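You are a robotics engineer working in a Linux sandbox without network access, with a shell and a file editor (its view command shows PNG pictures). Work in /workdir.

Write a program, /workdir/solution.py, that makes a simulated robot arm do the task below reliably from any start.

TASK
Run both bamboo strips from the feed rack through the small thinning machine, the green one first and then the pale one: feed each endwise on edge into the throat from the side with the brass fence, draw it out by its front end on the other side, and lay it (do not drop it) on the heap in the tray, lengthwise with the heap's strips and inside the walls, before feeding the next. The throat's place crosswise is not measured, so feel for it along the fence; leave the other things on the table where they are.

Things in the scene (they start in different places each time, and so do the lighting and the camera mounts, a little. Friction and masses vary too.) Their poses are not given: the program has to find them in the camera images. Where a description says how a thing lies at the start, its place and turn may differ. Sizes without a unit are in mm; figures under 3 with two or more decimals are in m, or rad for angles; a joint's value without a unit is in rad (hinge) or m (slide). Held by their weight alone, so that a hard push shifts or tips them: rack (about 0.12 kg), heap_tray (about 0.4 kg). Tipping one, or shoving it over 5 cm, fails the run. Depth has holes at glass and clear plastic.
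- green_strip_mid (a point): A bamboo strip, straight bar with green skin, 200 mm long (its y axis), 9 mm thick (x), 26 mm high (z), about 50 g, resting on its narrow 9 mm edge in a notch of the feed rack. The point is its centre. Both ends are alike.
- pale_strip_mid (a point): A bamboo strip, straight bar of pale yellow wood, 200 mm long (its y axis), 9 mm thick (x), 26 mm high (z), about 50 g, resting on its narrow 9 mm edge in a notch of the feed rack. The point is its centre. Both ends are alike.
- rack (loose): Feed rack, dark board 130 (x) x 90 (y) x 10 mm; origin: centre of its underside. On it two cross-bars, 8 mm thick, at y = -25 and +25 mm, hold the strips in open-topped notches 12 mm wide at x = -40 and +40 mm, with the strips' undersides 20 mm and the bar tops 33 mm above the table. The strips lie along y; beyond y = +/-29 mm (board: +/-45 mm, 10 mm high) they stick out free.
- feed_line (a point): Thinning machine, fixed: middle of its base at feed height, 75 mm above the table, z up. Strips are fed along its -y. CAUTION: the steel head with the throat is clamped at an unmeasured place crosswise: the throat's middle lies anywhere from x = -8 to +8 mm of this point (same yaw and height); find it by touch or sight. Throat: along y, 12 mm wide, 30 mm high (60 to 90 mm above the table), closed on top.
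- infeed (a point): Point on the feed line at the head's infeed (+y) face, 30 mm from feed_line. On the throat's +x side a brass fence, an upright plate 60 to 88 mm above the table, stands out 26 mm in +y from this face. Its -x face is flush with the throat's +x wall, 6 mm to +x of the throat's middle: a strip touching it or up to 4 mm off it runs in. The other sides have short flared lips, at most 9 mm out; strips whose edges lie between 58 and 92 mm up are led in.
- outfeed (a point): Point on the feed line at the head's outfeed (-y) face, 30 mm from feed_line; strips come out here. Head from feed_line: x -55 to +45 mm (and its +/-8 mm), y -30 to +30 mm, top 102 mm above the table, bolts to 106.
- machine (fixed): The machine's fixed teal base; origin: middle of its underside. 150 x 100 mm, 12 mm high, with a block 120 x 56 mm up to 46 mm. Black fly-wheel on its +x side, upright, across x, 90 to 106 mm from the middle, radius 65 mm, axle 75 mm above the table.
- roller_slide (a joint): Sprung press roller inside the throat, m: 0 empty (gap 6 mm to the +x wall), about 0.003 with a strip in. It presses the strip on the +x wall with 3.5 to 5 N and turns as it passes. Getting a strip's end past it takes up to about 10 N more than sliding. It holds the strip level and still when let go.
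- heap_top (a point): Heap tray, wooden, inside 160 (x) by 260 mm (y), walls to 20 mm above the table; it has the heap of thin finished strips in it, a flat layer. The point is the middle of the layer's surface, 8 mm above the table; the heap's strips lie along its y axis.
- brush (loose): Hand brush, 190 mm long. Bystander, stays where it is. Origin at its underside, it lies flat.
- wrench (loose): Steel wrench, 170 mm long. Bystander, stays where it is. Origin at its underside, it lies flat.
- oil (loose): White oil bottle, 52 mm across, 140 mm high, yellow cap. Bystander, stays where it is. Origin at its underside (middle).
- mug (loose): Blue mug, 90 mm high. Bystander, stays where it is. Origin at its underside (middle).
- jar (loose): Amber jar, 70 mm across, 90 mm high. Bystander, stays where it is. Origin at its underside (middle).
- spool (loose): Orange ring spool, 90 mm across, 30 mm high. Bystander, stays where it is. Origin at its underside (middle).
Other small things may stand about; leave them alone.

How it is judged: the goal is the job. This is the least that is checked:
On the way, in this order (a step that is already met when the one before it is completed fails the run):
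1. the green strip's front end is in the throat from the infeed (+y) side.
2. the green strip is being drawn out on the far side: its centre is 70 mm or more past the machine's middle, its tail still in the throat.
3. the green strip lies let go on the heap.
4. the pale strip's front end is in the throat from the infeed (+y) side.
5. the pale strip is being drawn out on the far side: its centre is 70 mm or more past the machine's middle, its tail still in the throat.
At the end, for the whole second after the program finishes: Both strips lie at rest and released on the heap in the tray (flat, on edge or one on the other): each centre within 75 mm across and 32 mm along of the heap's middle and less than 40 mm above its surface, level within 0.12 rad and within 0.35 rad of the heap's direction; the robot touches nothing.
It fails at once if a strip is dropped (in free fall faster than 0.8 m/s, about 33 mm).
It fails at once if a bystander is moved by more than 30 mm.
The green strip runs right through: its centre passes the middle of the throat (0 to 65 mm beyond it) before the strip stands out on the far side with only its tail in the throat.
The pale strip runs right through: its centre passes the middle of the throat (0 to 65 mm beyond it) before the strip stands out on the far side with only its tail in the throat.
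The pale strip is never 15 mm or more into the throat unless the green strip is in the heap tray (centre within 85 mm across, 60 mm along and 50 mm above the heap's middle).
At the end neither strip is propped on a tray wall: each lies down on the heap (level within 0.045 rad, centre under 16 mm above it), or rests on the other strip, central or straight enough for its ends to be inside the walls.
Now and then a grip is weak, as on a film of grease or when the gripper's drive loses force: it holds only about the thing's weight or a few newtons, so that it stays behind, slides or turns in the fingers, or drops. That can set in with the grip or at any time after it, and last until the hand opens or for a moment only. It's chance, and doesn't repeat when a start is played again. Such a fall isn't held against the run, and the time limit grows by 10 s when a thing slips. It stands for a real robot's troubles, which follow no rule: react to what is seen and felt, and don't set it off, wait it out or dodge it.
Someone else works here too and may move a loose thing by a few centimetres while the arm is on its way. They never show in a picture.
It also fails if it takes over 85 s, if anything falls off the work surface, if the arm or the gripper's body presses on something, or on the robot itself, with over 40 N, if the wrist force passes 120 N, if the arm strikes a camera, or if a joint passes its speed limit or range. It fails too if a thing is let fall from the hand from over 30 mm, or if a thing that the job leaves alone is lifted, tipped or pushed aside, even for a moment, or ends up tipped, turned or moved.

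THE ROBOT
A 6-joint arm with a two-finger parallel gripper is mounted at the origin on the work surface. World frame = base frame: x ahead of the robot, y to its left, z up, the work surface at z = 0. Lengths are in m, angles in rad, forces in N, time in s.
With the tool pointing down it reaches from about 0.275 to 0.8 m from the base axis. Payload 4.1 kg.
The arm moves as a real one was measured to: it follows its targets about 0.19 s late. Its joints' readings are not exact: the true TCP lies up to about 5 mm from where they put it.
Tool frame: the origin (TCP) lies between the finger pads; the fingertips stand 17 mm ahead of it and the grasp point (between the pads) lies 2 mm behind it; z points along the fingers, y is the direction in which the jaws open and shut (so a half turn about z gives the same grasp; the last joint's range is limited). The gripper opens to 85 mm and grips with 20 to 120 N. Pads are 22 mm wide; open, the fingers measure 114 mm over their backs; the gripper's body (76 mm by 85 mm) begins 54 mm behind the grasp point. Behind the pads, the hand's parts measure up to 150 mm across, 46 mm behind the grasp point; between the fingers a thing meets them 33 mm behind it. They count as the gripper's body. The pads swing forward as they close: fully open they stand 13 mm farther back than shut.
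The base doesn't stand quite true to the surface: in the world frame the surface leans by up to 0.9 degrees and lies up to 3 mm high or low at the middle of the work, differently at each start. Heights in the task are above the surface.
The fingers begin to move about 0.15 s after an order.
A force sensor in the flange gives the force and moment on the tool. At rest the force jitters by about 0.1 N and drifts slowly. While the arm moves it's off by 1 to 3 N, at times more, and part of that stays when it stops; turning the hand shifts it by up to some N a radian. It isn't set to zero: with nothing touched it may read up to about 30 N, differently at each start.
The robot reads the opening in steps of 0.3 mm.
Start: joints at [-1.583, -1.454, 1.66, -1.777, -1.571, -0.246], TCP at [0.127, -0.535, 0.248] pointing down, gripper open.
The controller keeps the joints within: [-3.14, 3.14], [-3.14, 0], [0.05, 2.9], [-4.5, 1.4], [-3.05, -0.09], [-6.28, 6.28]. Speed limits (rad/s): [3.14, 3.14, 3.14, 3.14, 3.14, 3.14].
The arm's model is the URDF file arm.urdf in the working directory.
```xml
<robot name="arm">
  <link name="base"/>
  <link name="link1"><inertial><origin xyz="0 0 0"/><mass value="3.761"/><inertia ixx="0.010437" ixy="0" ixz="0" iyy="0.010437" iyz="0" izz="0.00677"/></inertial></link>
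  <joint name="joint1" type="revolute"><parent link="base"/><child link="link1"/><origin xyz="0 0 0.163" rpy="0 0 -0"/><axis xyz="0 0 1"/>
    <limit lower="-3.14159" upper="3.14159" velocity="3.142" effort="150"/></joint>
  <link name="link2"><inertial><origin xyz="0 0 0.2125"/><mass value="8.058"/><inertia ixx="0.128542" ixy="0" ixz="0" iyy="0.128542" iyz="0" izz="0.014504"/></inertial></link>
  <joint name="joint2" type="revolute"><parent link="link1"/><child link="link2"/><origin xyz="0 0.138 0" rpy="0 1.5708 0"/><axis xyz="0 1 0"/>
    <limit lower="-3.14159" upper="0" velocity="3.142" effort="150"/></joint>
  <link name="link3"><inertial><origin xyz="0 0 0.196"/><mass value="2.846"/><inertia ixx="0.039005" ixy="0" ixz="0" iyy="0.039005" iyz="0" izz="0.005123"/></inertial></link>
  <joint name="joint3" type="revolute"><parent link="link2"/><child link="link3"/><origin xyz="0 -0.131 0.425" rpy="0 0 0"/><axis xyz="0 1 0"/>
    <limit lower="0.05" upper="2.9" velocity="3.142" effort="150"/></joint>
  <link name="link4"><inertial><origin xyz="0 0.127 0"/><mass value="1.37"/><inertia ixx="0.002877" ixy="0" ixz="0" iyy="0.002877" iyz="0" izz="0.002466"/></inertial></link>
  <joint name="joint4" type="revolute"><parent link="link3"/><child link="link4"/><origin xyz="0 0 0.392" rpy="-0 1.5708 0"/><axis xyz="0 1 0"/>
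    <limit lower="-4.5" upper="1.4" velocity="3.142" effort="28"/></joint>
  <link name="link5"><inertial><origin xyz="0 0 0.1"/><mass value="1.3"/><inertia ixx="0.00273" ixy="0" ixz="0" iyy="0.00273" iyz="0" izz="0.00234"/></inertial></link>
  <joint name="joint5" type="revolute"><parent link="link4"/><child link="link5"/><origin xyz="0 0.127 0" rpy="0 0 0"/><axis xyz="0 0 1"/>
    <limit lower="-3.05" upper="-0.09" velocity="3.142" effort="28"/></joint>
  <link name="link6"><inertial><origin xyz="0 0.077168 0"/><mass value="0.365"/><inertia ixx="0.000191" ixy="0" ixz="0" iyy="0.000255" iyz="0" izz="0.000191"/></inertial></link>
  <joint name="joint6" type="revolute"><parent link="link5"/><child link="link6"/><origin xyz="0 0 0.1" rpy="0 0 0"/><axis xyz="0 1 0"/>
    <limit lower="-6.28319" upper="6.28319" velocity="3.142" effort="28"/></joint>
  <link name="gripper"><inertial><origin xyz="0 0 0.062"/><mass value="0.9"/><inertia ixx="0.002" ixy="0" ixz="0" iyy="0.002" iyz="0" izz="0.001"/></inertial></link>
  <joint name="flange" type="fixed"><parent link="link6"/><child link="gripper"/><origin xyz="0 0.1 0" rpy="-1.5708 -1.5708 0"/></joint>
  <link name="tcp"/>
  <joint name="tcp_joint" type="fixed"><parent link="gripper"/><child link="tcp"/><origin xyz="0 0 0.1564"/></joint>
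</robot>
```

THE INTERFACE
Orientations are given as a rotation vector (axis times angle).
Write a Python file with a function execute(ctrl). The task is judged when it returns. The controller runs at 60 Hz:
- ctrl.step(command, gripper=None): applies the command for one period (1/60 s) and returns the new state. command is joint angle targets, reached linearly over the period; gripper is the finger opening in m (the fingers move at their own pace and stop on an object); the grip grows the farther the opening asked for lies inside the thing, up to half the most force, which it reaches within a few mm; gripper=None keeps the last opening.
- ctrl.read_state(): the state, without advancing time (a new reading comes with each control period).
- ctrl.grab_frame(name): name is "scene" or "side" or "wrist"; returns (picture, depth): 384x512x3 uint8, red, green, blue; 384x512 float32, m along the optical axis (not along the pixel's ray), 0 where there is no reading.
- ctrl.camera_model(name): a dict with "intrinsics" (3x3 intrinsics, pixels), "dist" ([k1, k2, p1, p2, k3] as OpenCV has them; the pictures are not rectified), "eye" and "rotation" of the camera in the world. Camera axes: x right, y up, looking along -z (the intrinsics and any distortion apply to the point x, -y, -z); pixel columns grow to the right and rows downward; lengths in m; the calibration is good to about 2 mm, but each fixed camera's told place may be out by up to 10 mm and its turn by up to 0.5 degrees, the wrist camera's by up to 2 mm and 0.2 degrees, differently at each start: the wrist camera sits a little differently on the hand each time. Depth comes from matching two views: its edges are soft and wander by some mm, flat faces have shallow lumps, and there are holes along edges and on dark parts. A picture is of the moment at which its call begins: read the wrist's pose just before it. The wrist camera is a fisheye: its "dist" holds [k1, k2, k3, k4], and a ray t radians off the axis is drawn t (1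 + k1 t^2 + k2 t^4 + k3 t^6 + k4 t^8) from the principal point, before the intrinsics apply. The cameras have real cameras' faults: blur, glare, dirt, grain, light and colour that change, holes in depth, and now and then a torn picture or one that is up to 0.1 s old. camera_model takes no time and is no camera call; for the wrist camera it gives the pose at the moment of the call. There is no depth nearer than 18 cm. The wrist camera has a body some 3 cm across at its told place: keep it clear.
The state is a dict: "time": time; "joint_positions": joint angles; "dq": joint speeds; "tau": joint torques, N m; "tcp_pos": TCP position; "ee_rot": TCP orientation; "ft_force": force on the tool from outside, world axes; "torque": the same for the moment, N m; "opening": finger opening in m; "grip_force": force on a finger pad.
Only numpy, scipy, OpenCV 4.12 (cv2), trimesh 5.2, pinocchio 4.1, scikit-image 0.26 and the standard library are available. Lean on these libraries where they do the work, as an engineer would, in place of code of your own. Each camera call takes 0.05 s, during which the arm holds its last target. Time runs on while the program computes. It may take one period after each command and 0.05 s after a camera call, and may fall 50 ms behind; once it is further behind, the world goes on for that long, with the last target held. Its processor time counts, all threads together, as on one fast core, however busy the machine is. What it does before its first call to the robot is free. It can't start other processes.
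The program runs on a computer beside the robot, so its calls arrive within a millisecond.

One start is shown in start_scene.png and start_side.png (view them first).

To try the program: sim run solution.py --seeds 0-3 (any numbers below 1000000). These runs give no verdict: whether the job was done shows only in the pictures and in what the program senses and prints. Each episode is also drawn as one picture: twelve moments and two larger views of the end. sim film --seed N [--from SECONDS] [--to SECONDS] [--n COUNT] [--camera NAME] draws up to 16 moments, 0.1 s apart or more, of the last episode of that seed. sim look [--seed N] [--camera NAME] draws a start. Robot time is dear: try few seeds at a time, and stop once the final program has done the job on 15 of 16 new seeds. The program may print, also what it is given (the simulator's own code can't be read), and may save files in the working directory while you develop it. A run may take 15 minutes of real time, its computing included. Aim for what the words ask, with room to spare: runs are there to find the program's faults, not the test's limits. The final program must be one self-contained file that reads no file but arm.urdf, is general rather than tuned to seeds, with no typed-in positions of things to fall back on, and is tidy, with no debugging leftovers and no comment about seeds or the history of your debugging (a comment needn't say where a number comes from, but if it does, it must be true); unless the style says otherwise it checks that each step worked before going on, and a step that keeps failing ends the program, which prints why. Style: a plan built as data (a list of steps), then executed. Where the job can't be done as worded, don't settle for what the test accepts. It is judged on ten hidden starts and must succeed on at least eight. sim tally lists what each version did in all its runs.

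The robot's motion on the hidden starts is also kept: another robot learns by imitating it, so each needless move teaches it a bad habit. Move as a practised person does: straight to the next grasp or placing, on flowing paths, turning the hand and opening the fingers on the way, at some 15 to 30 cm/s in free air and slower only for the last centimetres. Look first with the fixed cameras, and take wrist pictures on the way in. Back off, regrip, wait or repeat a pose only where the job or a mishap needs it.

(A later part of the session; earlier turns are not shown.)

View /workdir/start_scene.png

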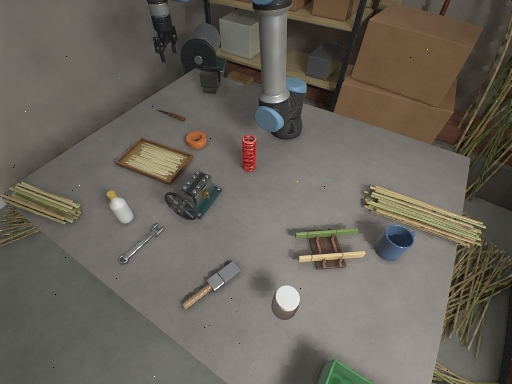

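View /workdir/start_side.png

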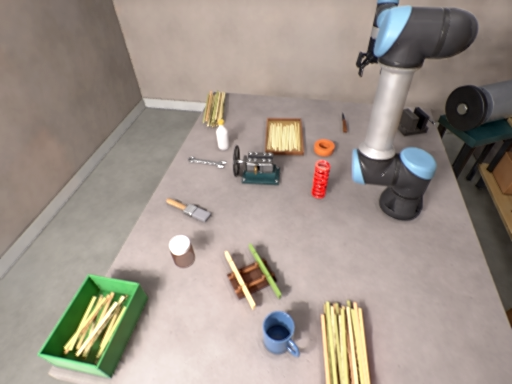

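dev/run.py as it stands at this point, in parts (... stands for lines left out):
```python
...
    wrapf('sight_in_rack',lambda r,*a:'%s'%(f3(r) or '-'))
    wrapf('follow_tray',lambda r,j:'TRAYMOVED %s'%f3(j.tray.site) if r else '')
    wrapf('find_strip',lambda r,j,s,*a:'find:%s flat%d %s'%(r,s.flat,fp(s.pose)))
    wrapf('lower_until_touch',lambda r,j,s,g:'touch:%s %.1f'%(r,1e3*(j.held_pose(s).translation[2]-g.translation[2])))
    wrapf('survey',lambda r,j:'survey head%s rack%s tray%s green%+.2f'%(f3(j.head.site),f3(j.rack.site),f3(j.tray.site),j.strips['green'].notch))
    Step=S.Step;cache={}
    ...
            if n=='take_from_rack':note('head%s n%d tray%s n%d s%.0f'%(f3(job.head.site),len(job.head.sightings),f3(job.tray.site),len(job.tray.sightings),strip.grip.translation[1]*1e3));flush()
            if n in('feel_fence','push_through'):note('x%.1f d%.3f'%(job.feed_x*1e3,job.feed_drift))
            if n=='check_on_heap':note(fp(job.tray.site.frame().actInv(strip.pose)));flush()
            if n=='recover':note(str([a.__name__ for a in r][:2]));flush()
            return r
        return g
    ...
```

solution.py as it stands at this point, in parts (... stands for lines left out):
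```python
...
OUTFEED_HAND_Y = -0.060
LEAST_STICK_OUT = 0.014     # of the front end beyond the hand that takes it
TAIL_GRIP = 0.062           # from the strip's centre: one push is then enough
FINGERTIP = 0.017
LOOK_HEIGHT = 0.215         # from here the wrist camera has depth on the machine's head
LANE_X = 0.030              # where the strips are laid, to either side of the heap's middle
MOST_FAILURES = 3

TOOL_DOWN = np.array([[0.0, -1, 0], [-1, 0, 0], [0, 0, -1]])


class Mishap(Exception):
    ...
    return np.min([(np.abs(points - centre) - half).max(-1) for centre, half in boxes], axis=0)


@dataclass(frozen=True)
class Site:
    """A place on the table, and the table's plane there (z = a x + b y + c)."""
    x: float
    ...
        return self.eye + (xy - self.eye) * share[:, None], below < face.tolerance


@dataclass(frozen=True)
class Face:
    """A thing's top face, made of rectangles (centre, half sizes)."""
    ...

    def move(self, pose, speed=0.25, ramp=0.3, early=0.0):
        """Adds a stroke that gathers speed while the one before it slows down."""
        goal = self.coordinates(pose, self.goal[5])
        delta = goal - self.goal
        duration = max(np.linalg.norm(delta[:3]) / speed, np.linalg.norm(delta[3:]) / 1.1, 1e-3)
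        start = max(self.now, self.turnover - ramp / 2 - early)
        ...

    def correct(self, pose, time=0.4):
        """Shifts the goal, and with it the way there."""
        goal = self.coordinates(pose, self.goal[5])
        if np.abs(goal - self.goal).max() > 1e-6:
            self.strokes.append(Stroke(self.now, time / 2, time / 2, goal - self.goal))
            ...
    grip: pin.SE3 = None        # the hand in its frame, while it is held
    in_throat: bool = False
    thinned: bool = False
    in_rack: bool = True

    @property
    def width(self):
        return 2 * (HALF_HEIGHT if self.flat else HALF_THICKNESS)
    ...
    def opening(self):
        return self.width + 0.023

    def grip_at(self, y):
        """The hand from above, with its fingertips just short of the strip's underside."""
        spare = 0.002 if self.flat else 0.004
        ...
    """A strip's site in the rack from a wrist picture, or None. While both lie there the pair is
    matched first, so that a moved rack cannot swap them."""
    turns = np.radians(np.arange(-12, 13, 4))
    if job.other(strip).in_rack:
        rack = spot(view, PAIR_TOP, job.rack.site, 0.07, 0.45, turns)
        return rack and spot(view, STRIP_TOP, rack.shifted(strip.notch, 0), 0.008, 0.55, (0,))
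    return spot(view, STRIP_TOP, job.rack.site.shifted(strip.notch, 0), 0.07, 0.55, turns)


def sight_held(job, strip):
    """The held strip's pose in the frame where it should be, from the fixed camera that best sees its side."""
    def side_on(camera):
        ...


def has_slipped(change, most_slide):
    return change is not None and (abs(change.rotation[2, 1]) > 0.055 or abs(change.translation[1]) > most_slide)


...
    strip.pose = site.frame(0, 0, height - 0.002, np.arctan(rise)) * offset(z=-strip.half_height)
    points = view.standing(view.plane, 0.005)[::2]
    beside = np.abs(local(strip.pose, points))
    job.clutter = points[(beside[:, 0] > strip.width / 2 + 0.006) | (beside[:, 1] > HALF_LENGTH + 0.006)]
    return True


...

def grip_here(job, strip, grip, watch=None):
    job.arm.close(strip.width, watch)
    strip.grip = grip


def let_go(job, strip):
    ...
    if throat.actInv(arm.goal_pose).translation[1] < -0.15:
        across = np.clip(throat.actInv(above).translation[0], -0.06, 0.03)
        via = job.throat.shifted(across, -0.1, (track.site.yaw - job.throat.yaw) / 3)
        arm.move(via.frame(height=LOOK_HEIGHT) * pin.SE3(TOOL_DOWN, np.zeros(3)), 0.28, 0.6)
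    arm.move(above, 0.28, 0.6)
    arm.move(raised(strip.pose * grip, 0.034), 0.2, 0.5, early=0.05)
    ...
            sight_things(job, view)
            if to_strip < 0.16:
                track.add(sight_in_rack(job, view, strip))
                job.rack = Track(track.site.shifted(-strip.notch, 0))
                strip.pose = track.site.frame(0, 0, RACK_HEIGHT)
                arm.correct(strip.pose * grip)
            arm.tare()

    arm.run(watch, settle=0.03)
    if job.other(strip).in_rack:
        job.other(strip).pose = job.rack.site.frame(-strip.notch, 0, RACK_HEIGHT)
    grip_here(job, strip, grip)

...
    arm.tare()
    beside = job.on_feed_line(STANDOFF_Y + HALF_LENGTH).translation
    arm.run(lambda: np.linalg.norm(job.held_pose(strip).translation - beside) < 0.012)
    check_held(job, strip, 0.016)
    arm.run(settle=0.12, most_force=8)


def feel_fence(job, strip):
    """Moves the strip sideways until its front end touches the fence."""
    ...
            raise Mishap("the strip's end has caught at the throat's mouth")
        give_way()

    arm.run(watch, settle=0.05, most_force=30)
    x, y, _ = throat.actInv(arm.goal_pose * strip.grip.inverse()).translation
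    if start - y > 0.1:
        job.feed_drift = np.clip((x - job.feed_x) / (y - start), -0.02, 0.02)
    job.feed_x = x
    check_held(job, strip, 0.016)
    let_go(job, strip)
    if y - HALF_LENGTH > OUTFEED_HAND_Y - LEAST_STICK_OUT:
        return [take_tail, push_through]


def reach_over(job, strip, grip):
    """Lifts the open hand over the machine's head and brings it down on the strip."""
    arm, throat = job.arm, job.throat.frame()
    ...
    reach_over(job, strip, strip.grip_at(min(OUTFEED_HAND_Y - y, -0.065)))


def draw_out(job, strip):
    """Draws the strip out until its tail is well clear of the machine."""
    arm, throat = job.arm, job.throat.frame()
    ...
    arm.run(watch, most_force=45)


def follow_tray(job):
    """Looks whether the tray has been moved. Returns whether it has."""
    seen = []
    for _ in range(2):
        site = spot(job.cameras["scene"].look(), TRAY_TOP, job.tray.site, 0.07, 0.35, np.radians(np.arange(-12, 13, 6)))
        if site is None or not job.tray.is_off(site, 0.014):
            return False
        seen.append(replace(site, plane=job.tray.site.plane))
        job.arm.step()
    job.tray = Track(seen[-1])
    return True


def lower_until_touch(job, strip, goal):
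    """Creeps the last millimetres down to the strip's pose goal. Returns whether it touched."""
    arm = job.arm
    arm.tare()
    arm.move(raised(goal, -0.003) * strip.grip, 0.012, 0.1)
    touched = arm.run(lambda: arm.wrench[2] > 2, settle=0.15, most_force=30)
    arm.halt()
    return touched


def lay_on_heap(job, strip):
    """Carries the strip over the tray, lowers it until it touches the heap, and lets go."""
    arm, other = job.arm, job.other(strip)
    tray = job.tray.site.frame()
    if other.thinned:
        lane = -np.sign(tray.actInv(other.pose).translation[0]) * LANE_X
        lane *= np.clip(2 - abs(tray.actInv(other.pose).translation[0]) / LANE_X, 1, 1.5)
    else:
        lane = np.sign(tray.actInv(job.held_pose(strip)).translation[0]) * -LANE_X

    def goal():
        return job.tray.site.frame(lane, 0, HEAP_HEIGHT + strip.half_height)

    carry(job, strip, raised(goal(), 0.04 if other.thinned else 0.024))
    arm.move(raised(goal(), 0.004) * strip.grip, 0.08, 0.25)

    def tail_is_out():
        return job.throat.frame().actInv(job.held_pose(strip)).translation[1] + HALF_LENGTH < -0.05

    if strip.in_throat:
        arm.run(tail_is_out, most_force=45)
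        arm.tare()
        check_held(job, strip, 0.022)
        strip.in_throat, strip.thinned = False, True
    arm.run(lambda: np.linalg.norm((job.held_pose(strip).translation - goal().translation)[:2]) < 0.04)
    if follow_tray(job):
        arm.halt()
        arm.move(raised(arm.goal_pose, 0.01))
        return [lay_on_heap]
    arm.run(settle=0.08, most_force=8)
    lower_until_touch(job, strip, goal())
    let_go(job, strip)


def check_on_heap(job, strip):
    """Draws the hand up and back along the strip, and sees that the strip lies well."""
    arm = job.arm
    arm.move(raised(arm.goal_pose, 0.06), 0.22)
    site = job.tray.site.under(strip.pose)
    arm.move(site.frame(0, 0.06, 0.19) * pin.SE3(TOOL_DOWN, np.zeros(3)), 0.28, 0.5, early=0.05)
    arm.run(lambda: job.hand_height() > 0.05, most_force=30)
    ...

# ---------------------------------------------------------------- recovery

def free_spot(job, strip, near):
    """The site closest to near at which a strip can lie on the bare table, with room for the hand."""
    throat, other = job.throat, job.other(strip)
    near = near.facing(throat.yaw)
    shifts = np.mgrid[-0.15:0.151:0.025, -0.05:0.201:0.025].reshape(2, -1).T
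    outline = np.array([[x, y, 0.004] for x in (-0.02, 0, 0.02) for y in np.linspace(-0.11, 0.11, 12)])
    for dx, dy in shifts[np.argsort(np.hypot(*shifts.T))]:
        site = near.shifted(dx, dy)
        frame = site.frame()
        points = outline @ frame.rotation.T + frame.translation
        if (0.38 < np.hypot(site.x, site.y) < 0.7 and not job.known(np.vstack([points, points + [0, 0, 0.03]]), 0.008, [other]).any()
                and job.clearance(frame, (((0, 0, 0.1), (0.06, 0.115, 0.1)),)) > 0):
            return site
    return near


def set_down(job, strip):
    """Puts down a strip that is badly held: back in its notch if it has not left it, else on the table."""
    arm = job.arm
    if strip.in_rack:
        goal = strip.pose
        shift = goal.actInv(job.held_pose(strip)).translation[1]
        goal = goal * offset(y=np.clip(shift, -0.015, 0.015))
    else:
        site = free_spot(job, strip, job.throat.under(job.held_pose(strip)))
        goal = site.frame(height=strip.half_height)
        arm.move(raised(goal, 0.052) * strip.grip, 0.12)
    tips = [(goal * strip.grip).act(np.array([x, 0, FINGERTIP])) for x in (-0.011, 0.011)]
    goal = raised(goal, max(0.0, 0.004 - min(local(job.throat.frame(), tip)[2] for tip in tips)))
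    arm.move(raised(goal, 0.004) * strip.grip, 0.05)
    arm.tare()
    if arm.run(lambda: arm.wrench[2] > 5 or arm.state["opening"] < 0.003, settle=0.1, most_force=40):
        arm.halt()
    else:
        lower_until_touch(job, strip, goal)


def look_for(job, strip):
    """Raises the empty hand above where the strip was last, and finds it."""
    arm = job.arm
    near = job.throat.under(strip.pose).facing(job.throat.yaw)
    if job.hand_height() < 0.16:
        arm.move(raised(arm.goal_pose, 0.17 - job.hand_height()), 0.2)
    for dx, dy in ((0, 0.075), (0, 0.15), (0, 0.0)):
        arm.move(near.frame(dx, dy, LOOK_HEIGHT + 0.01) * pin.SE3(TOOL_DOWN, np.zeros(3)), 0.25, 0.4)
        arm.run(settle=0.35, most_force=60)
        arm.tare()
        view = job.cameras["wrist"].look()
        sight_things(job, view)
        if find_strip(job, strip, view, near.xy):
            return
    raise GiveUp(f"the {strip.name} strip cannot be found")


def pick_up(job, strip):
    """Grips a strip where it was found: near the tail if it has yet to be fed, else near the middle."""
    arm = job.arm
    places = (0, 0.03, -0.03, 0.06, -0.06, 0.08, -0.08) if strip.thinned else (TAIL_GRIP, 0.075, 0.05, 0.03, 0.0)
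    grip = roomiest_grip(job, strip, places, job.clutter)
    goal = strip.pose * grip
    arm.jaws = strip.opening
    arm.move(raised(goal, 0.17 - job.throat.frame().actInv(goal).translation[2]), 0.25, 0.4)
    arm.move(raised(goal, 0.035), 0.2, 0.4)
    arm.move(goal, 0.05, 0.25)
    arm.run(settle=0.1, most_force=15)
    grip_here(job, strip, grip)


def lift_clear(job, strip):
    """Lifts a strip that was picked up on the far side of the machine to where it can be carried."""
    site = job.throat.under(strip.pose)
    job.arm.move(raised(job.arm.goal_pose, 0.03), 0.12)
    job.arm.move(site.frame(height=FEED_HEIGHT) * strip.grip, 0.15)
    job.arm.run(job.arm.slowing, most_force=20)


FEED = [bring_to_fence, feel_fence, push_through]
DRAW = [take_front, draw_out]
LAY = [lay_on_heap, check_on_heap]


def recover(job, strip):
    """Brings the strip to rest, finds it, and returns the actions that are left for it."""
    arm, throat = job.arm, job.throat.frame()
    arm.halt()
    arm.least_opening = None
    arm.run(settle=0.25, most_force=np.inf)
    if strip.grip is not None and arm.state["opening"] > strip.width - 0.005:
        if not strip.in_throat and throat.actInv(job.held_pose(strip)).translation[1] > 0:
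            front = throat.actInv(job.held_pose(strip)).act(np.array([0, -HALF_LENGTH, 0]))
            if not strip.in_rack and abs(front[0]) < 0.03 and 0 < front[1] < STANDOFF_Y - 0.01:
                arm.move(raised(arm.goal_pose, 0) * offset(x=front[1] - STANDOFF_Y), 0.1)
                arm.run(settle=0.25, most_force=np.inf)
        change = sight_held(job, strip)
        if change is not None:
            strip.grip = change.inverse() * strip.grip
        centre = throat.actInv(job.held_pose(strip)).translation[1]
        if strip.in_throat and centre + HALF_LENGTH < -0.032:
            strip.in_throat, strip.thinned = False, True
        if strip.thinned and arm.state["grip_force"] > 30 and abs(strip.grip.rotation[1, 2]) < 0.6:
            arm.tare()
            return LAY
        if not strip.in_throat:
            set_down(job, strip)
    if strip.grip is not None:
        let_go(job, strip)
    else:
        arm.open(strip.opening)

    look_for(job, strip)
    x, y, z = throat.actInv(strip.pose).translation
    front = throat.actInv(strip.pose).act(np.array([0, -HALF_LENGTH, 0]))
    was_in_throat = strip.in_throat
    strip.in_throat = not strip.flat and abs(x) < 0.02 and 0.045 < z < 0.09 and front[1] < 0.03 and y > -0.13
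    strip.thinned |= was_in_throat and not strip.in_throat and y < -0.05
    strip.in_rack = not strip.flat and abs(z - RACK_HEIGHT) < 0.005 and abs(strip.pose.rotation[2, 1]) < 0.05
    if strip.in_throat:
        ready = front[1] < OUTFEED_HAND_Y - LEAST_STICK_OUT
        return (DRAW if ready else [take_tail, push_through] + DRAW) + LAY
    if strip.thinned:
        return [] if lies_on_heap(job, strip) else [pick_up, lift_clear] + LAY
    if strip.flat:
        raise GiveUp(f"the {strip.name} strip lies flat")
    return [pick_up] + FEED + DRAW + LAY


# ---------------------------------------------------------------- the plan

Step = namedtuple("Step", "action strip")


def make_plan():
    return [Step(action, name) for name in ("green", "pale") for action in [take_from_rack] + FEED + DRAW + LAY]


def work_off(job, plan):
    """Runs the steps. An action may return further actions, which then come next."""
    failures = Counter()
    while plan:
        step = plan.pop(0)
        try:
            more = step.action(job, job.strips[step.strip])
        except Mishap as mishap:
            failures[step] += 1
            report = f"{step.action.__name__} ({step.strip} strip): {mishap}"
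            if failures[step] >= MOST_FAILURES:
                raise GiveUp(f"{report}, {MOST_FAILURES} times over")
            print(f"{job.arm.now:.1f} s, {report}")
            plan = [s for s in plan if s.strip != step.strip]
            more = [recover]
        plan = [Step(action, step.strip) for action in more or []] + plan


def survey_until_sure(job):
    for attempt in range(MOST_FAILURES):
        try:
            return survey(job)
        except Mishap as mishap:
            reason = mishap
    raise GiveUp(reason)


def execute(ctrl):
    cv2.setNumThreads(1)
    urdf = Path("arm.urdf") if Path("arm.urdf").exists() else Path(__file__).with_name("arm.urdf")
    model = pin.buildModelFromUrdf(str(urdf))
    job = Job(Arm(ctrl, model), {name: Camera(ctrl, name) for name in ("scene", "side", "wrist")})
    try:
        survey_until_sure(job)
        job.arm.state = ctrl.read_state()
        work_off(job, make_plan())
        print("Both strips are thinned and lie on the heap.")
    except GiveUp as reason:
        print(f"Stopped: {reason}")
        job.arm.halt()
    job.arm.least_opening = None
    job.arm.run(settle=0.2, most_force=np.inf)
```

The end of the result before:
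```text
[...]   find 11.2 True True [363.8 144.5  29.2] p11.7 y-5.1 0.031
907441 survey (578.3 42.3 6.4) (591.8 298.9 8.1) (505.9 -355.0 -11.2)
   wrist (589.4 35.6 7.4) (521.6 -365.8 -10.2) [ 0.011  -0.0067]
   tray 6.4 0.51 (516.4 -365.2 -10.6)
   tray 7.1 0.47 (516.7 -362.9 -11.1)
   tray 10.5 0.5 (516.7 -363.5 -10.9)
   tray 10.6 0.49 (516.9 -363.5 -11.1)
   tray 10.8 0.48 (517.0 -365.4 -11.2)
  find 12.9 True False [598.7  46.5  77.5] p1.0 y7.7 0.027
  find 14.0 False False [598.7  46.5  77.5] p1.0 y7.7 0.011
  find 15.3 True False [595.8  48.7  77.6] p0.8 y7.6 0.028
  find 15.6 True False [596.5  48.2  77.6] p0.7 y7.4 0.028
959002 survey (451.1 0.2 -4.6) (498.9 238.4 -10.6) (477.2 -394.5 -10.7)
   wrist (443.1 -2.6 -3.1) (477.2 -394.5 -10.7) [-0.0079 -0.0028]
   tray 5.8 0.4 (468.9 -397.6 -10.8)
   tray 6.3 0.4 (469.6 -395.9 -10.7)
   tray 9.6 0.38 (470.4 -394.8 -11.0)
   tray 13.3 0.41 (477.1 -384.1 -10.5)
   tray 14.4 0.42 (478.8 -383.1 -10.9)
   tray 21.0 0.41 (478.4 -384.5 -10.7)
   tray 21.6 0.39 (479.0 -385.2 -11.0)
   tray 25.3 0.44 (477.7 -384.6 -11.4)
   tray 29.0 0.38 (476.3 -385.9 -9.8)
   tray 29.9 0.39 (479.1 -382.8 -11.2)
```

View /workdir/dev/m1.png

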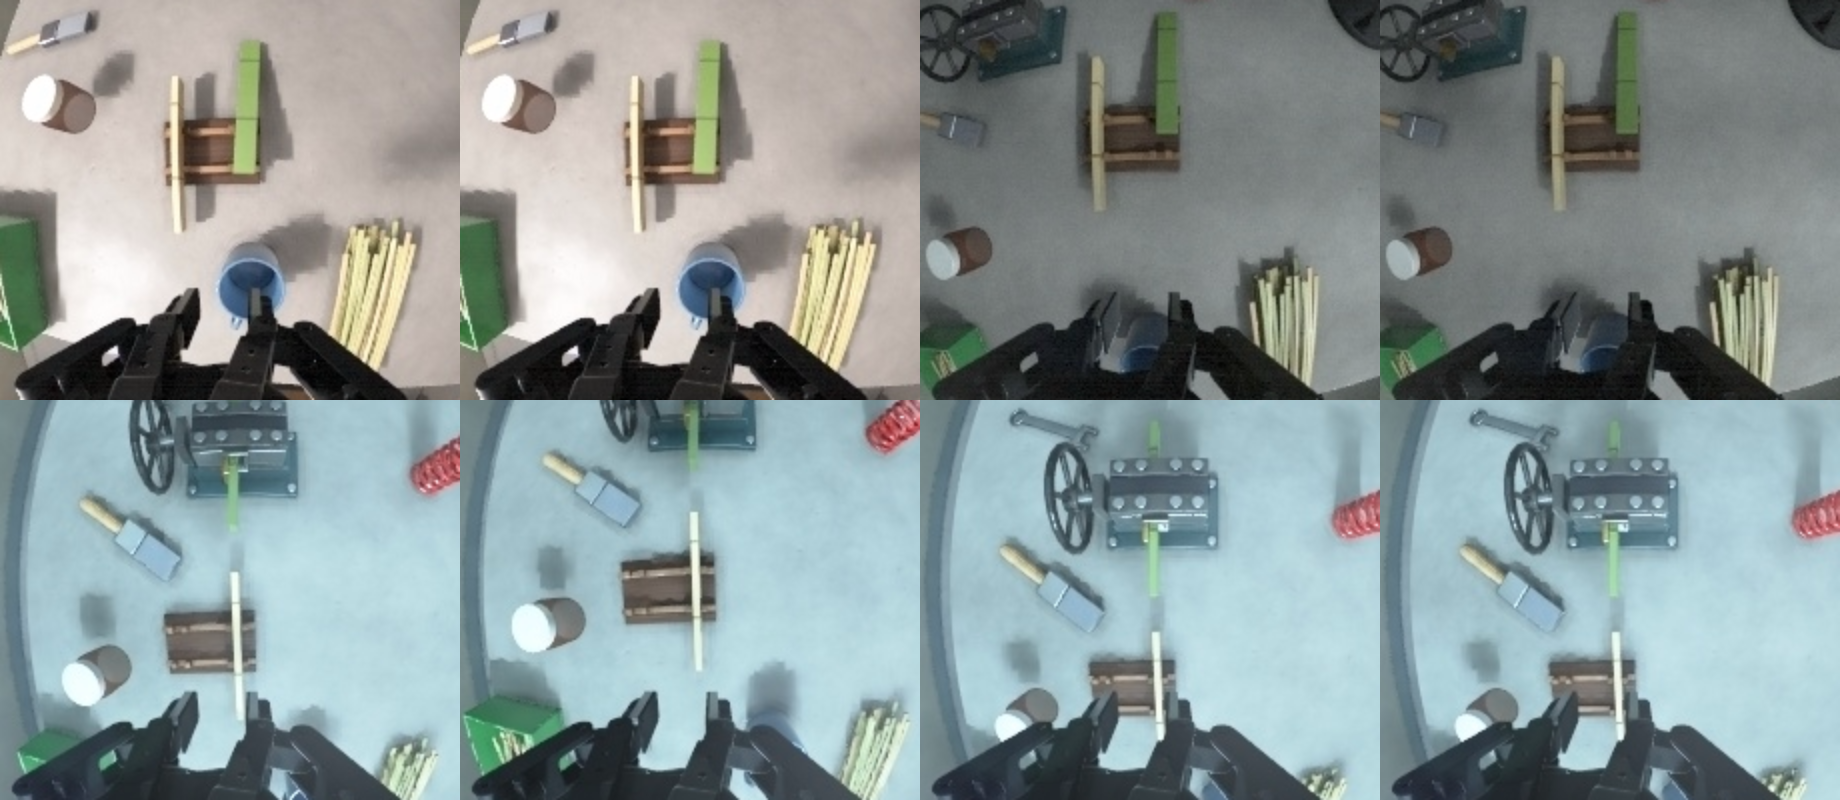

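```bash
cd /workdir; python - <<'E'
s=open('solution.py').read()
def rep(a,b):
    global s
    assert s.count(a)==1,a
    s=s.replace(a,b)
def between(a,b,new):
    global s
    i=s.index(a);j=s.index(b,i);s=s[:i]+new+s[j:]
rep("MOST_FAILURES = 3\n","SLANT = 0.6                 # of the hand on a strip that is to be stood on end\nMOST_FAILURES, MOST_REPEATS = 3, 6\n")
rep("abs(change.rotation[2, 1]) > 0.055","abs(change.rotation[2, 1]) > 0.09")
rep("""        goal = self.coordinates(pose, self.goal[5])
        delta =""","""        goal = self.coordinates(pose, np.clip(self.goal[5], -0.6, 0.6))
        delta =""")
rep("""    in_rack: bool = True
""","""    in_rack: bool = True
    has_slipped: bool = False   # in the present grip
""")
between("    def grip_at(self, y):","@dataclass\nclass Job",'''    def grip_at(self, y, slant=0.0):
        """The hand from above, leaning towards the tail, its fingertips just short of the strip's underside."""
        spare = 0.002 if self.flat else 0.004
        z = FINGERTIP * np.cos(slant) + HALF_PAD * np.sin(slant) + spare - self.half_height
        return offset(0, y, z, -slant) * HAND_DOWN


''')
rep("FINGERTIP = 0.017\n","FINGERTIP, HALF_PAD = 0.017, 0.011\n")
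rep("TOOL_DOWN = np.array([[0.0, -1, 0], [-1, 0, 0], [0, 0, -1]])\n","TOOL_DOWN = np.array([[0.0, -1, 0], [-1, 0, 0], [0, 0, -1]])     # the camera is towards a strip's front\nHAND_DOWN = pin.SE3(TOOL_DOWN, np.zeros(3))\n")
s=s.replace("* pin.SE3(TOOL_DOWN, np.zeros(3))","* HAND_DOWN")
rep("""    job.clutter = points[(beside[:, 0] > strip.width / 2 + 0.006) | (beside[:, 1] > HALF_LENGTH + 0.006)]
""","""    points = points[(beside[:, 0] > strip.width / 2 + 0.006) | (beside[:, 1] > HALF_LENGTH + 0.006)]
    lattice = np.mgrid[-1:1:9j, -1:1:9j, -1:1:9j].reshape(3, -1).T
    machine = np.vstack([centre + lattice * half for centre, half in MACHINE])
    job.clutter = np.vstack([points, job.bystanders, local(job.throat.frame().inverse(), machine)])
""")
rep("    strip.grip = grip\n","    strip.grip, strip.has_slipped = grip, False\n")
rep("""    check_held(job, strip, 0.016)
    let_go(job, strip)
    if y - HALF_LENGTH > OUTFEED_HAND_Y - LEAST_STICK_OUT:
        return [take_tail, push_through]""","""    check_held(job, strip, 0.012)
    let_go(job, strip)
    if y - HALF_LENGTH > OUTFEED_HAND_Y - LEAST_STICK_OUT:
        return [look_for, take_tail, push_through]""")
rep("arm.run(watch, settle=0.05, most_force=30)","arm.run(watch, settle=0.05, most_force=45)")
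between("def reach_over(","def draw_out",'''def grip_in_throat(job, strip, grip_y):
    """Lifts the open hand over the machine's head, grips the strip, and levels it if it has sagged."""
    arm, throat = job.arm, job.throat.frame()
    seen = throat.actInv(strip.pose)
    _, y, z = seen.translation
    x = job.feed_x + job.feed_drift * (y + grip_y - INFEED_HAND_Y)
    pitch = np.arcsin(seen.rotation[2, 1])
    strip.pose, grip = job.throat.frame(x, y, z, pitch), strip.grip_at(grip_y)
    goal, top = strip.pose * grip, 0.140
    here, there = (throat.actInv(p).translation[2] for p in (arm.goal_pose, goal))
    arm.jaws = strip.opening
    if here < 0.12:
        arm.move(raised(arm.goal_pose, top - here), 0.2)
    arm.move(raised(goal, top - there), 0.25)
    arm.move(raised(goal, 0.012), 0.18)
    arm.move(goal, 0.08, 0.2)
    arm.run(lambda: job.hand_height() > 0.11, most_force=30)
    arm.tare()
    arm.run(settle=0.1)
    arm.tare()
    grip_here(job, strip, grip, yielding(job))
    if abs(pitch) > 0.02:
        arm.move(job.throat.frame(x, y, FEED_HEIGHT) * grip, 0.05)
        arm.run(yielding(job), most_force=45)


def take_tail(job, strip):
    """Grips a strip that is not yet far enough through farther back."""
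    grip_in_throat(job, strip, TAIL_GRIP)


def take_front(job, strip):
    """Grips the front end where it stands out of the machine."""
    y = job.throat.frame().actInv(strip.pose).translation[1]
    grip_in_throat(job, strip, min(OUTFEED_HAND_Y - y, -0.065))


''')
between("def follow_tray(","def check_on_heap",'''def follow_tray(job):
    """Follows the tray if two pictures in a row show that it has been moved. Returns by how far."""
    for _ in range(2):
        site = spot(job.cameras["scene"].look(), TRAY_TOP, job.tray.site, 0.07, 0.25, np.radians(np.arange(-12, 13, 6)))
        job.arm.step()
        if site is None or not job.tray.is_off(site, 0.009):
            return 0.0
    moved = np.linalg.norm(site.xy - job.tray.site.xy)
    job.tray = Track(replace(site, plane=job.tray.site.plane))
    return moved


def lower_until_touch(job, strip, goal):
    """Creeps down until the strip, which should then be at goal, touches."""
    arm = job.arm
    arm.tare()
    arm.move(raised(goal, -0.010) * strip.grip, 0.012, 0.1)
    touched = arm.run(lambda: arm.wrench[2] > 2, settle=0.15, most_force=30)
    arm.halt()
    if not touched:
        raise Mishap("the strip touched nothing where it should have")


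def lay_on_heap(job, strip):
    """Carries the strip over the tray, lowers it until it touches the heap, and lets go."""
    arm, other, tray = job.arm, job.other(strip), job.tray.site.frame()
    if other.thinned:
        taken = tray.actInv(other.pose).translation[0]
        lane = -np.sign(taken) * np.clip(2 * LANE_X - abs(taken), LANE_X, 1.5 * LANE_X)
    else:
        lane = -np.copysign(LANE_X, tray.actInv(job.held_pose(strip)).translation[0])

    def goal():
        return job.tray.site.frame(lane, 0, HEAP_HEIGHT + strip.half_height)

    def way_left():
        return np.linalg.norm((job.held_pose(strip).translation - goal().translation)[:2])

    def tail_is_out():
        return job.throat.frame().actInv(job.held_pose(strip)).translation[1] + HALF_LENGTH < -0.05

    carry(job, strip, raised(goal(), 0.04 if other.thinned else 0.028))
    arm.move(raised(goal(), 0.004) * strip.grip, 0.08, 0.25)
    if strip.in_throat:
        arm.run(tail_is_out, most_force=45)
        arm.tare()
        check_held(job, strip, 0.020)
        strip.in_throat, strip.thinned = False, True
        arm.step()
    for last_moment in (False, True):
        if follow_tray(job) > 0.02 and last_moment:
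            arm.halt()
            arm.move(raised(arm.goal_pose, 0.015))
            return [lay_on_heap]
        arm.correct(raised(goal(), 0.004) * strip.grip)
        arm.run(lambda: way_left() < 0.03)
    arm.run(settle=0.05, most_force=8)
    lower_until_touch(job, strip, goal())
    let_go(job, strip)


''')
between("def free_spot(","# ---------------------------------------------------------------- the plan",'''def free_spot(job, strip, near):
    """The site closest to near at which a strip can lie on the bare table, with room for the hand."""
    near = near.facing(job.throat.yaw)
    shifts = np.mgrid[-0.2:0.201:0.025, -0.05:0.251:0.025].reshape(2, -1).T
    space = np.mgrid[-0.025:0.025:3j, -0.11:0.11:12j, 0.004:0.034:2j].reshape(3, -1).T
    for dx, dy in shifts[np.argsort(np.hypot(*shifts.T))]:
        site = near.shifted(dx, dy)
        frame = site.frame()
        if (0.42 < np.hypot(site.x, site.y) < 0.68
                and not job.known(local(frame.inverse(), space), 0.008, [job.other(strip)]).any()
                and job.clearance(frame, (((0, 0.01, 0.1), (0.06, 0.12, 0.1)),)) > 0):
            return site
    raise GiveUp("there is no free place on the table to put the strip")


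def press_down(job, goal):
    """Lowers the hand slowly towards goal until something bears on it or the strip has gone."""
    arm = job.arm
    arm.move(goal, 0.035, 0.2)
    arm.tare()
    arm.run(lambda: arm.wrench[2] > 8 or arm.state["opening"] < 0.003, settle=0.15, most_force=np.inf)
    arm.halt()


def set_down(job, strip):
    """Puts a badly held strip down level: on the bare table, or where it is if it is thinned."""
    arm = job.arm
    site = job.throat.under(job.held_pose(strip))
    if not strip.thinned:
        site = free_spot(job, strip, site)
        arm.move(site.frame(height=0.068) * strip.grip, 0.12)
        arm.move(site.frame(height=0.035) * strip.grip, 0.1)
        arm.tare()
        arm.run(lambda: arm.state["opening"] < 0.003, most_force=40)
    press_down(job, site.frame(height=strip.half_height - 0.008) * strip.grip)


def recover(job, strip):
    """Stops, and brings a strip that is still in the hand to rest."""
    arm, throat = job.arm, job.throat.frame()
    arm.halt()
    arm.least_opening = None
    arm.run(settle=0.25, most_force=np.inf)
    holding = strip.grip is not None and arm.state["opening"] > strip.width - 0.005
    if holding and strip.in_rack:
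        arm.move(raised(strip.pose * strip.grip, 0.015), 0.08)
        arm.run(most_force=np.inf)
        press_down(job, strip.pose * strip.grip)
    elif holding:
        front = throat.actInv(job.held_pose(strip)).act(np.array([0, -HALF_LENGTH, 0]))
        if not strip.in_throat and abs(front[0]) < 0.03 and 0 < front[1] < STANDOFF_Y:
            back = throat.rotation[:, 1] * (STANDOFF_Y - front[1])
            arm.move(offset(*back) * arm.goal_pose, 0.1)
            arm.run(settle=0.25, most_force=np.inf)
        change = sight_held(job, strip)
        if change is not None:
            strip.grip = change.inverse() * strip.grip
        if strip.in_throat and throat.actInv(job.held_pose(strip)).translation[1] + HALF_LENGTH < -0.032:
            strip.in_throat, strip.thinned = False, True
        if strip.thinned and not strip.has_slipped and arm.state["grip_force"] > 30:
            strip.has_slipped, arm.least_opening = True, strip.width - 0.005
            arm.tare()
            return LAY
        if not strip.in_throat:
            set_down(job, strip)
    if strip.grip is not None:
        strip.pose, strip.grip = strip.pose if strip.in_rack else job.held_pose(strip), None
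    arm.open(strip.opening)
    return [look_for, take_up_again]


def look_for(job, strip):
    """Raises the empty hand above where the strip was last, and finds it."""
    arm, other = job.arm, job.other(strip)
    near = job.throat.under(strip.pose).facing(job.throat.yaw)
    if job.hand_height() < 0.15:
        arm.move(arm.goal_pose * offset(z=-0.04), 0.2)
        arm.move(raised(arm.goal_pose, max(0.12 - job.hand_height(), 0)), 0.2)
    for dy in (0.075, 0.17, -0.02):
        arm.move(near.frame(0, dy, LOOK_HEIGHT + 0.01) * HAND_DOWN, 0.25, 0.4)
        arm.run(settle=0.3, most_force=60)
        arm.tare()
        view = job.cameras["wrist"].look()
        sight_things(job, view)
        racked = strip if strip.in_rack else other
        site = sight_in_rack(job, view, racked) if racked.in_rack else None
        if site is not None:
            place_rack(job, racked, site)
        if find_strip(job, strip, view, near.xy):
            return
    raise GiveUp(f"the {strip.name} strip cannot be found")


def take_up_again(job, strip):
    """The actions that are left for a strip, going by how it was found."""
    pose = job.throat.frame().actInv(strip.pose)
    x, y, z = pose.translation
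    front = pose.act(np.array([0, -HALF_LENGTH, 0]))[1]
    was_in_throat = strip.in_throat
    strip.in_throat = not strip.flat and abs(x) < 0.02 and 0.04 < z < 0.09 and front < 0.03 and y > -0.13
    strip.thinned |= was_in_throat and not strip.in_throat and y < -0.05
    in_notch = local(job.rack.site.frame(strip.notch, 0, RACK_HEIGHT), strip.pose.translation)
    strip.in_rack = not strip.flat and np.all(np.abs(in_notch) < [0.008, 0.025, 0.005])
    if strip.in_throat:
        return ([] if front < OUTFEED_HAND_Y - LEAST_STICK_OUT else [take_tail, push_through]) + DRAW + LAY
    if strip.thinned:
        return [] if lies_on_heap(job, strip) else [pick_up, lift_clear] + LAY
    if strip.flat:
        return [pick_up_slanted]
    return [pick_up] + FEED + DRAW + LAY


def descend_and_grip(job, strip, grip):
    arm, goal = job.arm, strip.pose * grip
    arm.jaws = strip.opening
    near = goal * offset(z=-0.035)
    arm.move(raised(near, 0.17 - job.throat.frame().actInv(near).translation[2]), 0.25, 0.4)
    arm.move(near, 0.2, 0.4)
    arm.move(goal, 0.04, 0.25)
    arm.run(lambda: np.linalg.norm(arm.pose.translation - goal.translation) < 0.03, most_force=20)
    arm.tare()
    if arm.run(lambda: np.linalg.norm(arm.wrench[:3]) > 5, settle=0.15, most_force=np.inf):
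        arm.halt()
        if np.linalg.norm(arm.pose.translation - goal.translation) > 0.005:
            raise Mishap("the fingers came down on something")
        arm.move(arm.goal_pose * offset(z=-0.002), 0.02, 0.1)
        arm.run(settle=0.1, most_force=np.inf)
        grip = strip.pose.actInv(arm.goal_pose)
    grip_here(job, strip, grip)


def pick_up(job, strip):
    """Grips a strip where it was found: near the tail if it is to be fed next, else near the middle."""
    to_feed = not strip.thinned and not strip.flat
    places = (TAIL_GRIP, 0.075, 0.05, 0.03, 0.0) if to_feed else (0, 0.03, -0.03, 0.06, -0.06, 0.08, -0.08)
    descend_and_grip(job, strip, roomiest_grip(job, strip, places, job.clutter))


def lift_clear(job, strip):
    """Lifts a strip that was picked up to where it can be carried, clear of the machine's overhangs."""
    site = job.throat.under(strip.pose)
    ends = [job.throat.local(site.shifted(0, y).xy) for y in np.linspace(-HALF_LENGTH, HALF_LENGTH, 9)]
    depth = max((0.072 - abs(y) for x, y in ends if -0.08 < x < 0.12), default=0.0)
    away = job.throat.frame().rotation[:, 1] * np.sign(job.throat.local(site.xy)[1]) * max(depth, 0.0)
    job.arm.move(offset(*away) * raised(job.arm.goal_pose, 0.025), 0.1)
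    job.arm.move(offset(*away) * site.frame(height=FEED_HEIGHT) * strip.grip, 0.15)
    job.arm.run(job.arm.slowing, most_force=20)


def put_in_the_open(job, strip):
    """Lays the held strip, level, on a free part of the table."""
    site = free_spot(job, strip, job.throat.under(job.arm.goal_pose * strip.grip.inverse()))
    carry(job, strip, site.frame(height=FEED_HEIGHT))
    job.arm.move(site.frame(height=strip.half_height + 0.008) * strip.grip, 0.12)
    job.arm.run(settle=0.1, most_force=20)
    lower_until_touch(job, strip, site.frame(height=strip.half_height))
    let_go(job, strip)


def pick_up_slanted(job, strip):
    """A strip that lies flat cannot be rolled on edge by a hand that stays above it. So it is gripped
    at a slant near one end, stood on its other end, and gripped again across its thickness."""
    grip = strip.grip_at(0.082, SLANT)

    def room(pose):
        wrist = (pose * grip).act(np.array([0, 0, -0.26]))
        return min(job.clearance(pose * grip, HAND, job.clutter), 0.006) if 0.28 < np.hypot(*wrist[:2]) < 0.76 else -1

    pose = max((strip.pose, strip.pose * pin.SE3(rot_z(np.pi), np.zeros(3))), key=room)
    if room(pose) < 0:
        return [pick_up, lift_clear, put_in_the_open, look_for, take_up_again]
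    strip.pose = pose
    descend_and_grip(job, strip, grip)
    return [lift_clear, stand_on_end, grip_standing, put_in_the_open, look_for, take_up_again]


def stand_on_end(job, strip):
    arm = job.arm
    site = free_spot(job, strip, job.throat.under(strip.pose))
    site = replace(site, yaw=np.arctan2(site.y, site.x) - 3 * np.pi / 4)     # the wrist leans towards the base
    standing = site.frame(0, 0, HALF_LENGTH, np.pi / 2)
    arm.move(raised(arm.goal_pose, 0.14), 0.25, 0.4)
    arm.move(raised(standing, 0.13) * strip.grip, 0.25, 0.5)
    arm.move(raised(standing, 0.008) * strip.grip, 0.18, 0.4)
    arm.run(settle=0.15, most_force=25)
    lower_until_touch(job, strip, standing)
    arm.run(settle=0.2, most_force=30)
    let_go(job, strip)


def grip_standing(job, strip):
    """Goes a quarter turn round the standing strip, grips it, and swings it level, now on edge."""
    arm = job.arm
    strip.pose = strip.pose * pin.SE3(pin.exp3(np.array([0, np.pi / 2, 0])), np.zeros(3))
    strip.flat = False
    grip = strip.grip_at(0.08, SLANT)
    goal = strip.pose * grip
    arm.move(arm.goal_pose * offset(z=-0.04), 0.12)
    arm.move(raised(arm.goal_pose * offset(z=-0.03), 0.02), 0.2)
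    arm.move(raised(goal * offset(z=-0.07), 0.02), 0.2, 0.4)
    arm.move(goal * offset(z=-0.04), 0.15)
    arm.move(goal, 0.08)
    arm.run(settle=0.15, most_force=25)
    grip_here(job, strip, grip)
    level = replace(job.throat.under(strip.pose), yaw=job.throat.yaw).frame(height=0.21)
    arm.move(raised(goal, 0.12), 0.2, 0.4)
    arm.move(level * grip, 0.25, 0.5)
    arm.run(arm.slowing, most_force=25)


''')
rep('''def sight_held(job''','''def place_rack(job, strip, site):
    """Moves the rack, and the strips in it, to agree with one strip's site."""
    job.rack = Track(site.shifted(-strip.notch, 0))
    for racked in job.strips.values():
        if racked.in_rack:
            racked.pose = job.rack.site.frame(racked.notch, 0, RACK_HEIGHT)


def sight_held(job''')
rep("""                job.rack = Track(track.site.shifted(-strip.notch, 0))
                strip.pose = track.site.frame(0, 0, RACK_HEIGHT)
""","""                place_rack(job, strip, track.site)
""")
rep("""    if job.other(strip).in_rack:
        job.other(strip).pose = job.rack.site.frame(-strip.notch, 0, RACK_HEIGHT)
""","")
between("Step = namedtuple(\"Step\"","def survey_until_sure",'''Step = namedtuple("Step", "action strip")

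FEED = [bring_to_fence, feel_fence, push_through]
DRAW = [take_front, draw_out]
LAY = [lay_on_heap, check_on_heap]


def make_plan():
    return [Step(action, name) for name in ("green", "pale") for action in [take_from_rack] + FEED + DRAW + LAY]


def work_off(job, plan):
    """Runs the steps. An action may return further actions, which then come next."""
    runs, failures = Counter(), Counter()
    while plan:
        step = plan.pop(0)
        title = f"{step.action.__name__} ({step.strip} strip)"
        runs[step] += 1
        if runs[step] > MOST_REPEATS:
            raise GiveUp(f"{title} has been done {MOST_REPEATS} times without getting any further")
        try:
            more = step.action(job, job.strips[step.strip])
        except Mishap as mishap:
            failures[step] += 1
            if failures[step] >= MOST_FAILURES:
                raise GiveUp(f"{title} has failed {MOST_FAILURES} times: {mishap}")
            print(f"{job.arm.now:.1f} s, {title}: {mishap}")
            plan = [s for s in plan if s.strip != step.strip]
            more = [recover]
        plan = [Step(action, step.strip) for action in more or []] + plan


''')
open('solution.py','w').write(s)
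r=open('dev/run.py').read()
r=r.replace("'touch:%s %.1f'%(r,","'touch:%.1f'%(").replace("n=='recover'","n=='take_up_again'")
open('dev/run.py','w').write(r)
E
sim run dev/run.py --seeds 4-7
```

```text
seed 4: ran (48.43 s, 0.19 s of it while the program computed)
  peaks (forces smoothed over 0.04 s; joint_speed as a share of its limit): {'wrist_N': 11.83, 'joint_speed': 0.4}
  printed:
    survey head(480.9 87.9 5.6) rack(493.6 374.2 -21.6) tray(503.0 -189.2 0.2) green+0.04 |0.1 take_from_rack - - (542.0 359.1 -21.6) (541.8 359.2 -21.8) (541.2 358.6 -21.9) head(490.9 86.0 7.2) n5 tray(516.3 -191.0 0.4) n5 s62
    |5.9 bring_to_fence held:[ 0.   0.2 -7.6] p1.5 y-0.0 held:[ 0.  -4.1 -4.3] p-1.5 y-0.0 |7.7 feel_fence x-0.5 d0.000 |8.4 push_through held:[ 0.  -0.1 -2.4] p-1.5 y-0.0 x-0.9 d0.003 |10.8 take_front |12.7 draw_out |13.9 lay_on_heap held:[ 0.  -5.9 -6. ] p0.0 y-0.0   touch:0.4 |15.9 check_on_heap [33.2 -6.2 20.3] p-0.1 y0.4
    |16.9 take_from_rack - (467.9 388.4 -20.9) (467.7 386.8 -22.0) (467.3 387.0 -21.7)
    20.6 s, take_from_rack (pale strip): the fingers did not close on the strip
    |20.6 recover |21.1 look_for (470.8 387.8 -23.0) find:True flat0 [470.9 387.8  34.1] p-0.1 y-23.0 |22.6 take_up_again ['pick_up', 'bring_to_fence']
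    |22.6 pick_up |25.2 bring_to_fence
    25.4 s, bring_to_fence (pale strip): the grip has failed
    |25.4 recover |27.1 look_for (473.6 385.7 -22.4) find:True flat0 [473.7 385.8  34.1] p-0.1 y-22.5 |28.8 take_up_again ['pick_up', 'bring_to_fence']
    |28.8 pick_up |31.4 bring_to_fence held:[ 0.  0. -2.] p0.0 y-0.0 held:[ 0. -4.  0.] p0.0 y-0.0 |33.1 feel_fence x-0.8 d0.003 |33.9 push_through held:[0.  0.1 4. ] p-1.5 y-0.0 x-1.0 d0.003 |35.6 look_for find:True flat0 [493.1 156.8  72.8] p-5.0 y6.8 |37.1 take_tail |39.1 push_through held:[ 0.   0.  -1.6] p1.5 y-0.0 x-1.4 d0.003 |40.2 take_front |42.2 draw_out |43.4 lay_on_heap held:[ 0.  -1.6 -4. ] p0.0 y-0.0   touch:0.6 |45.5 check_on_heap [-26.9  -0.2  20.8] p-0.1 y0.7
    Both strips are thinned and lie on the heap.
    log r 942030
seed 5: ran (36.14 s, 0.16 s of it while the program computed)
  peaks (forces smoothed over 0.04 s; joint_speed as a share of its limit): {'wrist_N': 12.47, 'joint_speed': 0.22}
  printed:
    survey head(630.4 4.0 0.1) rack(474.9 375.5 9.4) tray(529.7 -279.3 4.7) green-0.04 |0.1 take_from_rack - - (438.6 369.0 9.1) (438.7 368.5 9.4) (438.3 368.4 9.6) (435.5 385.7 9.5) head(630.5 3.1 -1.1) n4 tray(531.0 -279.7 4.5) n5 s62
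    |6.2 bring_to_fence held:[ 0.  -4.3 -4.5] p-3.0 y-0.0 held:[ 0.  0. -2.] p0.0 y-0.0 |8.7 feel_fence x0.3 d0.000 |9.4 push_through held:[ 0. -4. -2.] p0.0 y-0.0 x-0.0 d0.002 |11.8 take_front |13.8 draw_out |14.9 lay_on_heap held:[  0.    0.6 -10. ] p-1.5 y-0.0   touch:0.2 |17.2 check_on_heap [-27.9  -4.1  20.2] p-0.0 y0.5
    |18.1 take_from_rack - - (516.4 389.9 10.1) (516.3 389.1 9.9) (515.7 395.5 9.8) (514.4 401.0 9.5) head(630.8 2.8 -1.1) n5 tray(530.5 -279.8 4.2) n5 s62
    |22.5 bring_to_fence held:[ 0. -8. -2.] p0.0 y-0.0 held:[ 0.  -8.1 -2.2] p-1.5 y-0.0 |24.8 feel_fence x0.1 d0.002 |25.5 push_through held:[  0. -10.  -4.] p0.0 y-0.0 x-0.5 d0.004 |27.9 take_front |29.9 draw_out |31.0 lay_on_heap held:[  0.  -16.9 -10.4] p1.5 y-0.0   touch:-0.0 |33.3 check_on_heap [35.1 -9.2 20.1] p-0.0 y0.2
    Both strips are thinned and lie on the heap.
    log r 927982
seed 6: ran (38.84 s, 0.14 s of it while the program computed)
  peaks (forces smoothed over 0.04 s; joint_speed as a share of its limit): {'wrist_N': 12.5, 'joint_speed': 0.28}
  printed:
    survey head(577.4 43.9 -4.9) rack(421.4 236.0 -4.6) tray(507.8 -263.1 7.1) green-0.04 |0.1 take_from_rack - (380.5 241.6 -5.6) (381.2 242.5 -5.8) (380.5 242.2 -5.6) (380.8 241.9 -5.1) (381.7 252.3 -5.8) head(574.6 40.7 -5.8) n3 tray(507.2 -266.9 6.4) n4 s62
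    |5.6 bring_to_fence held:[ 0. -2. -2.] p0.0 y-0.0 held:[ 0.  -2.  -1.4] p3.0 y-0.0 |7.8 feel_fence x0.3 d0.000 |8.6 push_through held:[ 0. -4. -2.] p0.0 y-0.0 x-0.2 d0.004 |11.0 take_front |12.9 draw_out
    13.4 s, draw_out (green strip): the grip has failed
    |13.4 recover held:[ 0.  11.9 -6.4] p-1.5 y-0.0 |13.9 look_for (459.1 226.5 -4.7) find:True flat0 [585.4  53.7  78.9] p0.3 y-5.7 |15.8 take_up_again ['take_front', 'draw_out']
    |15.8 take_front |17.5 draw_out |18.6 lay_on_heap held:[ 0.  -2.1 -4. ] p0.0 y-0.0   touch:-2.4 |21.1 check_on_heap [-27.5  -0.7  20.1] p-0.0 y0.4
    |21.9 take_from_rack - - (459.9 226.9 -5.9) (459.2 231.1 -5.2) (459.9 227.5 -4.9) head(574.9 40.8 -5.8) n5 tray(506.5 -267.7 6.2) n5 s62
    |25.5 bring_to_fence held:[ 0. -2. -4.] p0.0 y-0.0 held:[ 0.  -2.  -1.7] p1.5 y-0.0 |27.4 feel_fence x0.1 d0.004 |28.1 push_through held:[ 0.  -1.9 -3.7] p1.5 y-0.0 x-0.5 d0.005 |30.6 take_front |32.5 draw_out |33.6 lay_on_heap held:[  0. -10.  -8.] p0.0 y-0.0   touch:0.0 |36.0 check_on_heap [36.1 -4.6 20.3] p-0.1 y0.3
    Both strips are thinned and lie on the heap.
    log r 930449
seed 7: ran (35.37 s, 0.2 s of it while the program computed)
  peaks (forces smoothed over 0.04 s; joint_speed as a share of its limit): {'wrist_N': 11.65, 'joint_speed': 0.21}
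  printed:
    survey head(578.4 41.0 8.0) rack(591.4 300.9 8.0) tray(505.3 -356.5 -10.6) green+0.04 |0.1 take_from_rack - (641.6 302.4 9.0) (642.0 302.5 9.2) (642.2 302.1 9.2) (642.3 301.2 9.2) head(589.1 35.3 7.1) n5 tray(521.8 -366.3 -10.2) n5 s62
    |6.0 bring_to_fence held:[ 0.  -0.1 -4.4] p-1.5 y-0.0 held:[ 0.  -0.1 -4.4] p-1.5 y-0.0 |7.7 feel_fence x-1.1 d0.000 |8.4 push_through held:[ 0. -2. -2.] p0.0 y-0.0 x-1.9 d0.006 |10.8 take_front |12.7 draw_out |13.9 lay_on_heap held:[  0. -12.  -6.] p0.0 y-0.0   touch:0.2 |16.6 check_on_heap [-25.9  -6.3  20.5] p-0.0 y-0.3
    |17.6 take_from_rack - (562.7 296.6 9.3) (563.4 295.3 8.5) (563.4 294.4 8.8) (563.4 294.4 8.6) head(589.7 35.8 7.0) n5 tray(520.5 -367.1 -10.1) n5 s62
    |21.9 bring_to_fence held:[ 0.  0. -6.] p0.0 y-0.0 held:[ 0.  -4.2 -6.3] p-1.5 y-0.0 |23.4 feel_fence x-1.6 d0.006 |24.1 push_through held:[ 0. -2. -4.] p0.0 y-0.0 x-2.7 d0.008 |26.6 take_front |28.5 draw_out |29.6 lay_on_heap held:[ 0. -8. -8.] p0.0 y-0.0   touch:0.4 |32.5 check_on_heap [39.3 -6.1 20.4] p-0.1 y-0.2
    Both strips are thinned and lie on the heap.
    log r 907441
seed 4 drawn, picture: /workdir/pics/film_29_4.png
seed 5 drawn, picture: /workdir/pics/film_29_5.png
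seed 6 drawn, picture: /workdir/pics/film_29_6.png
seed 7 drawn, picture: /workdir/pics/film_29_7.png
4 run
```

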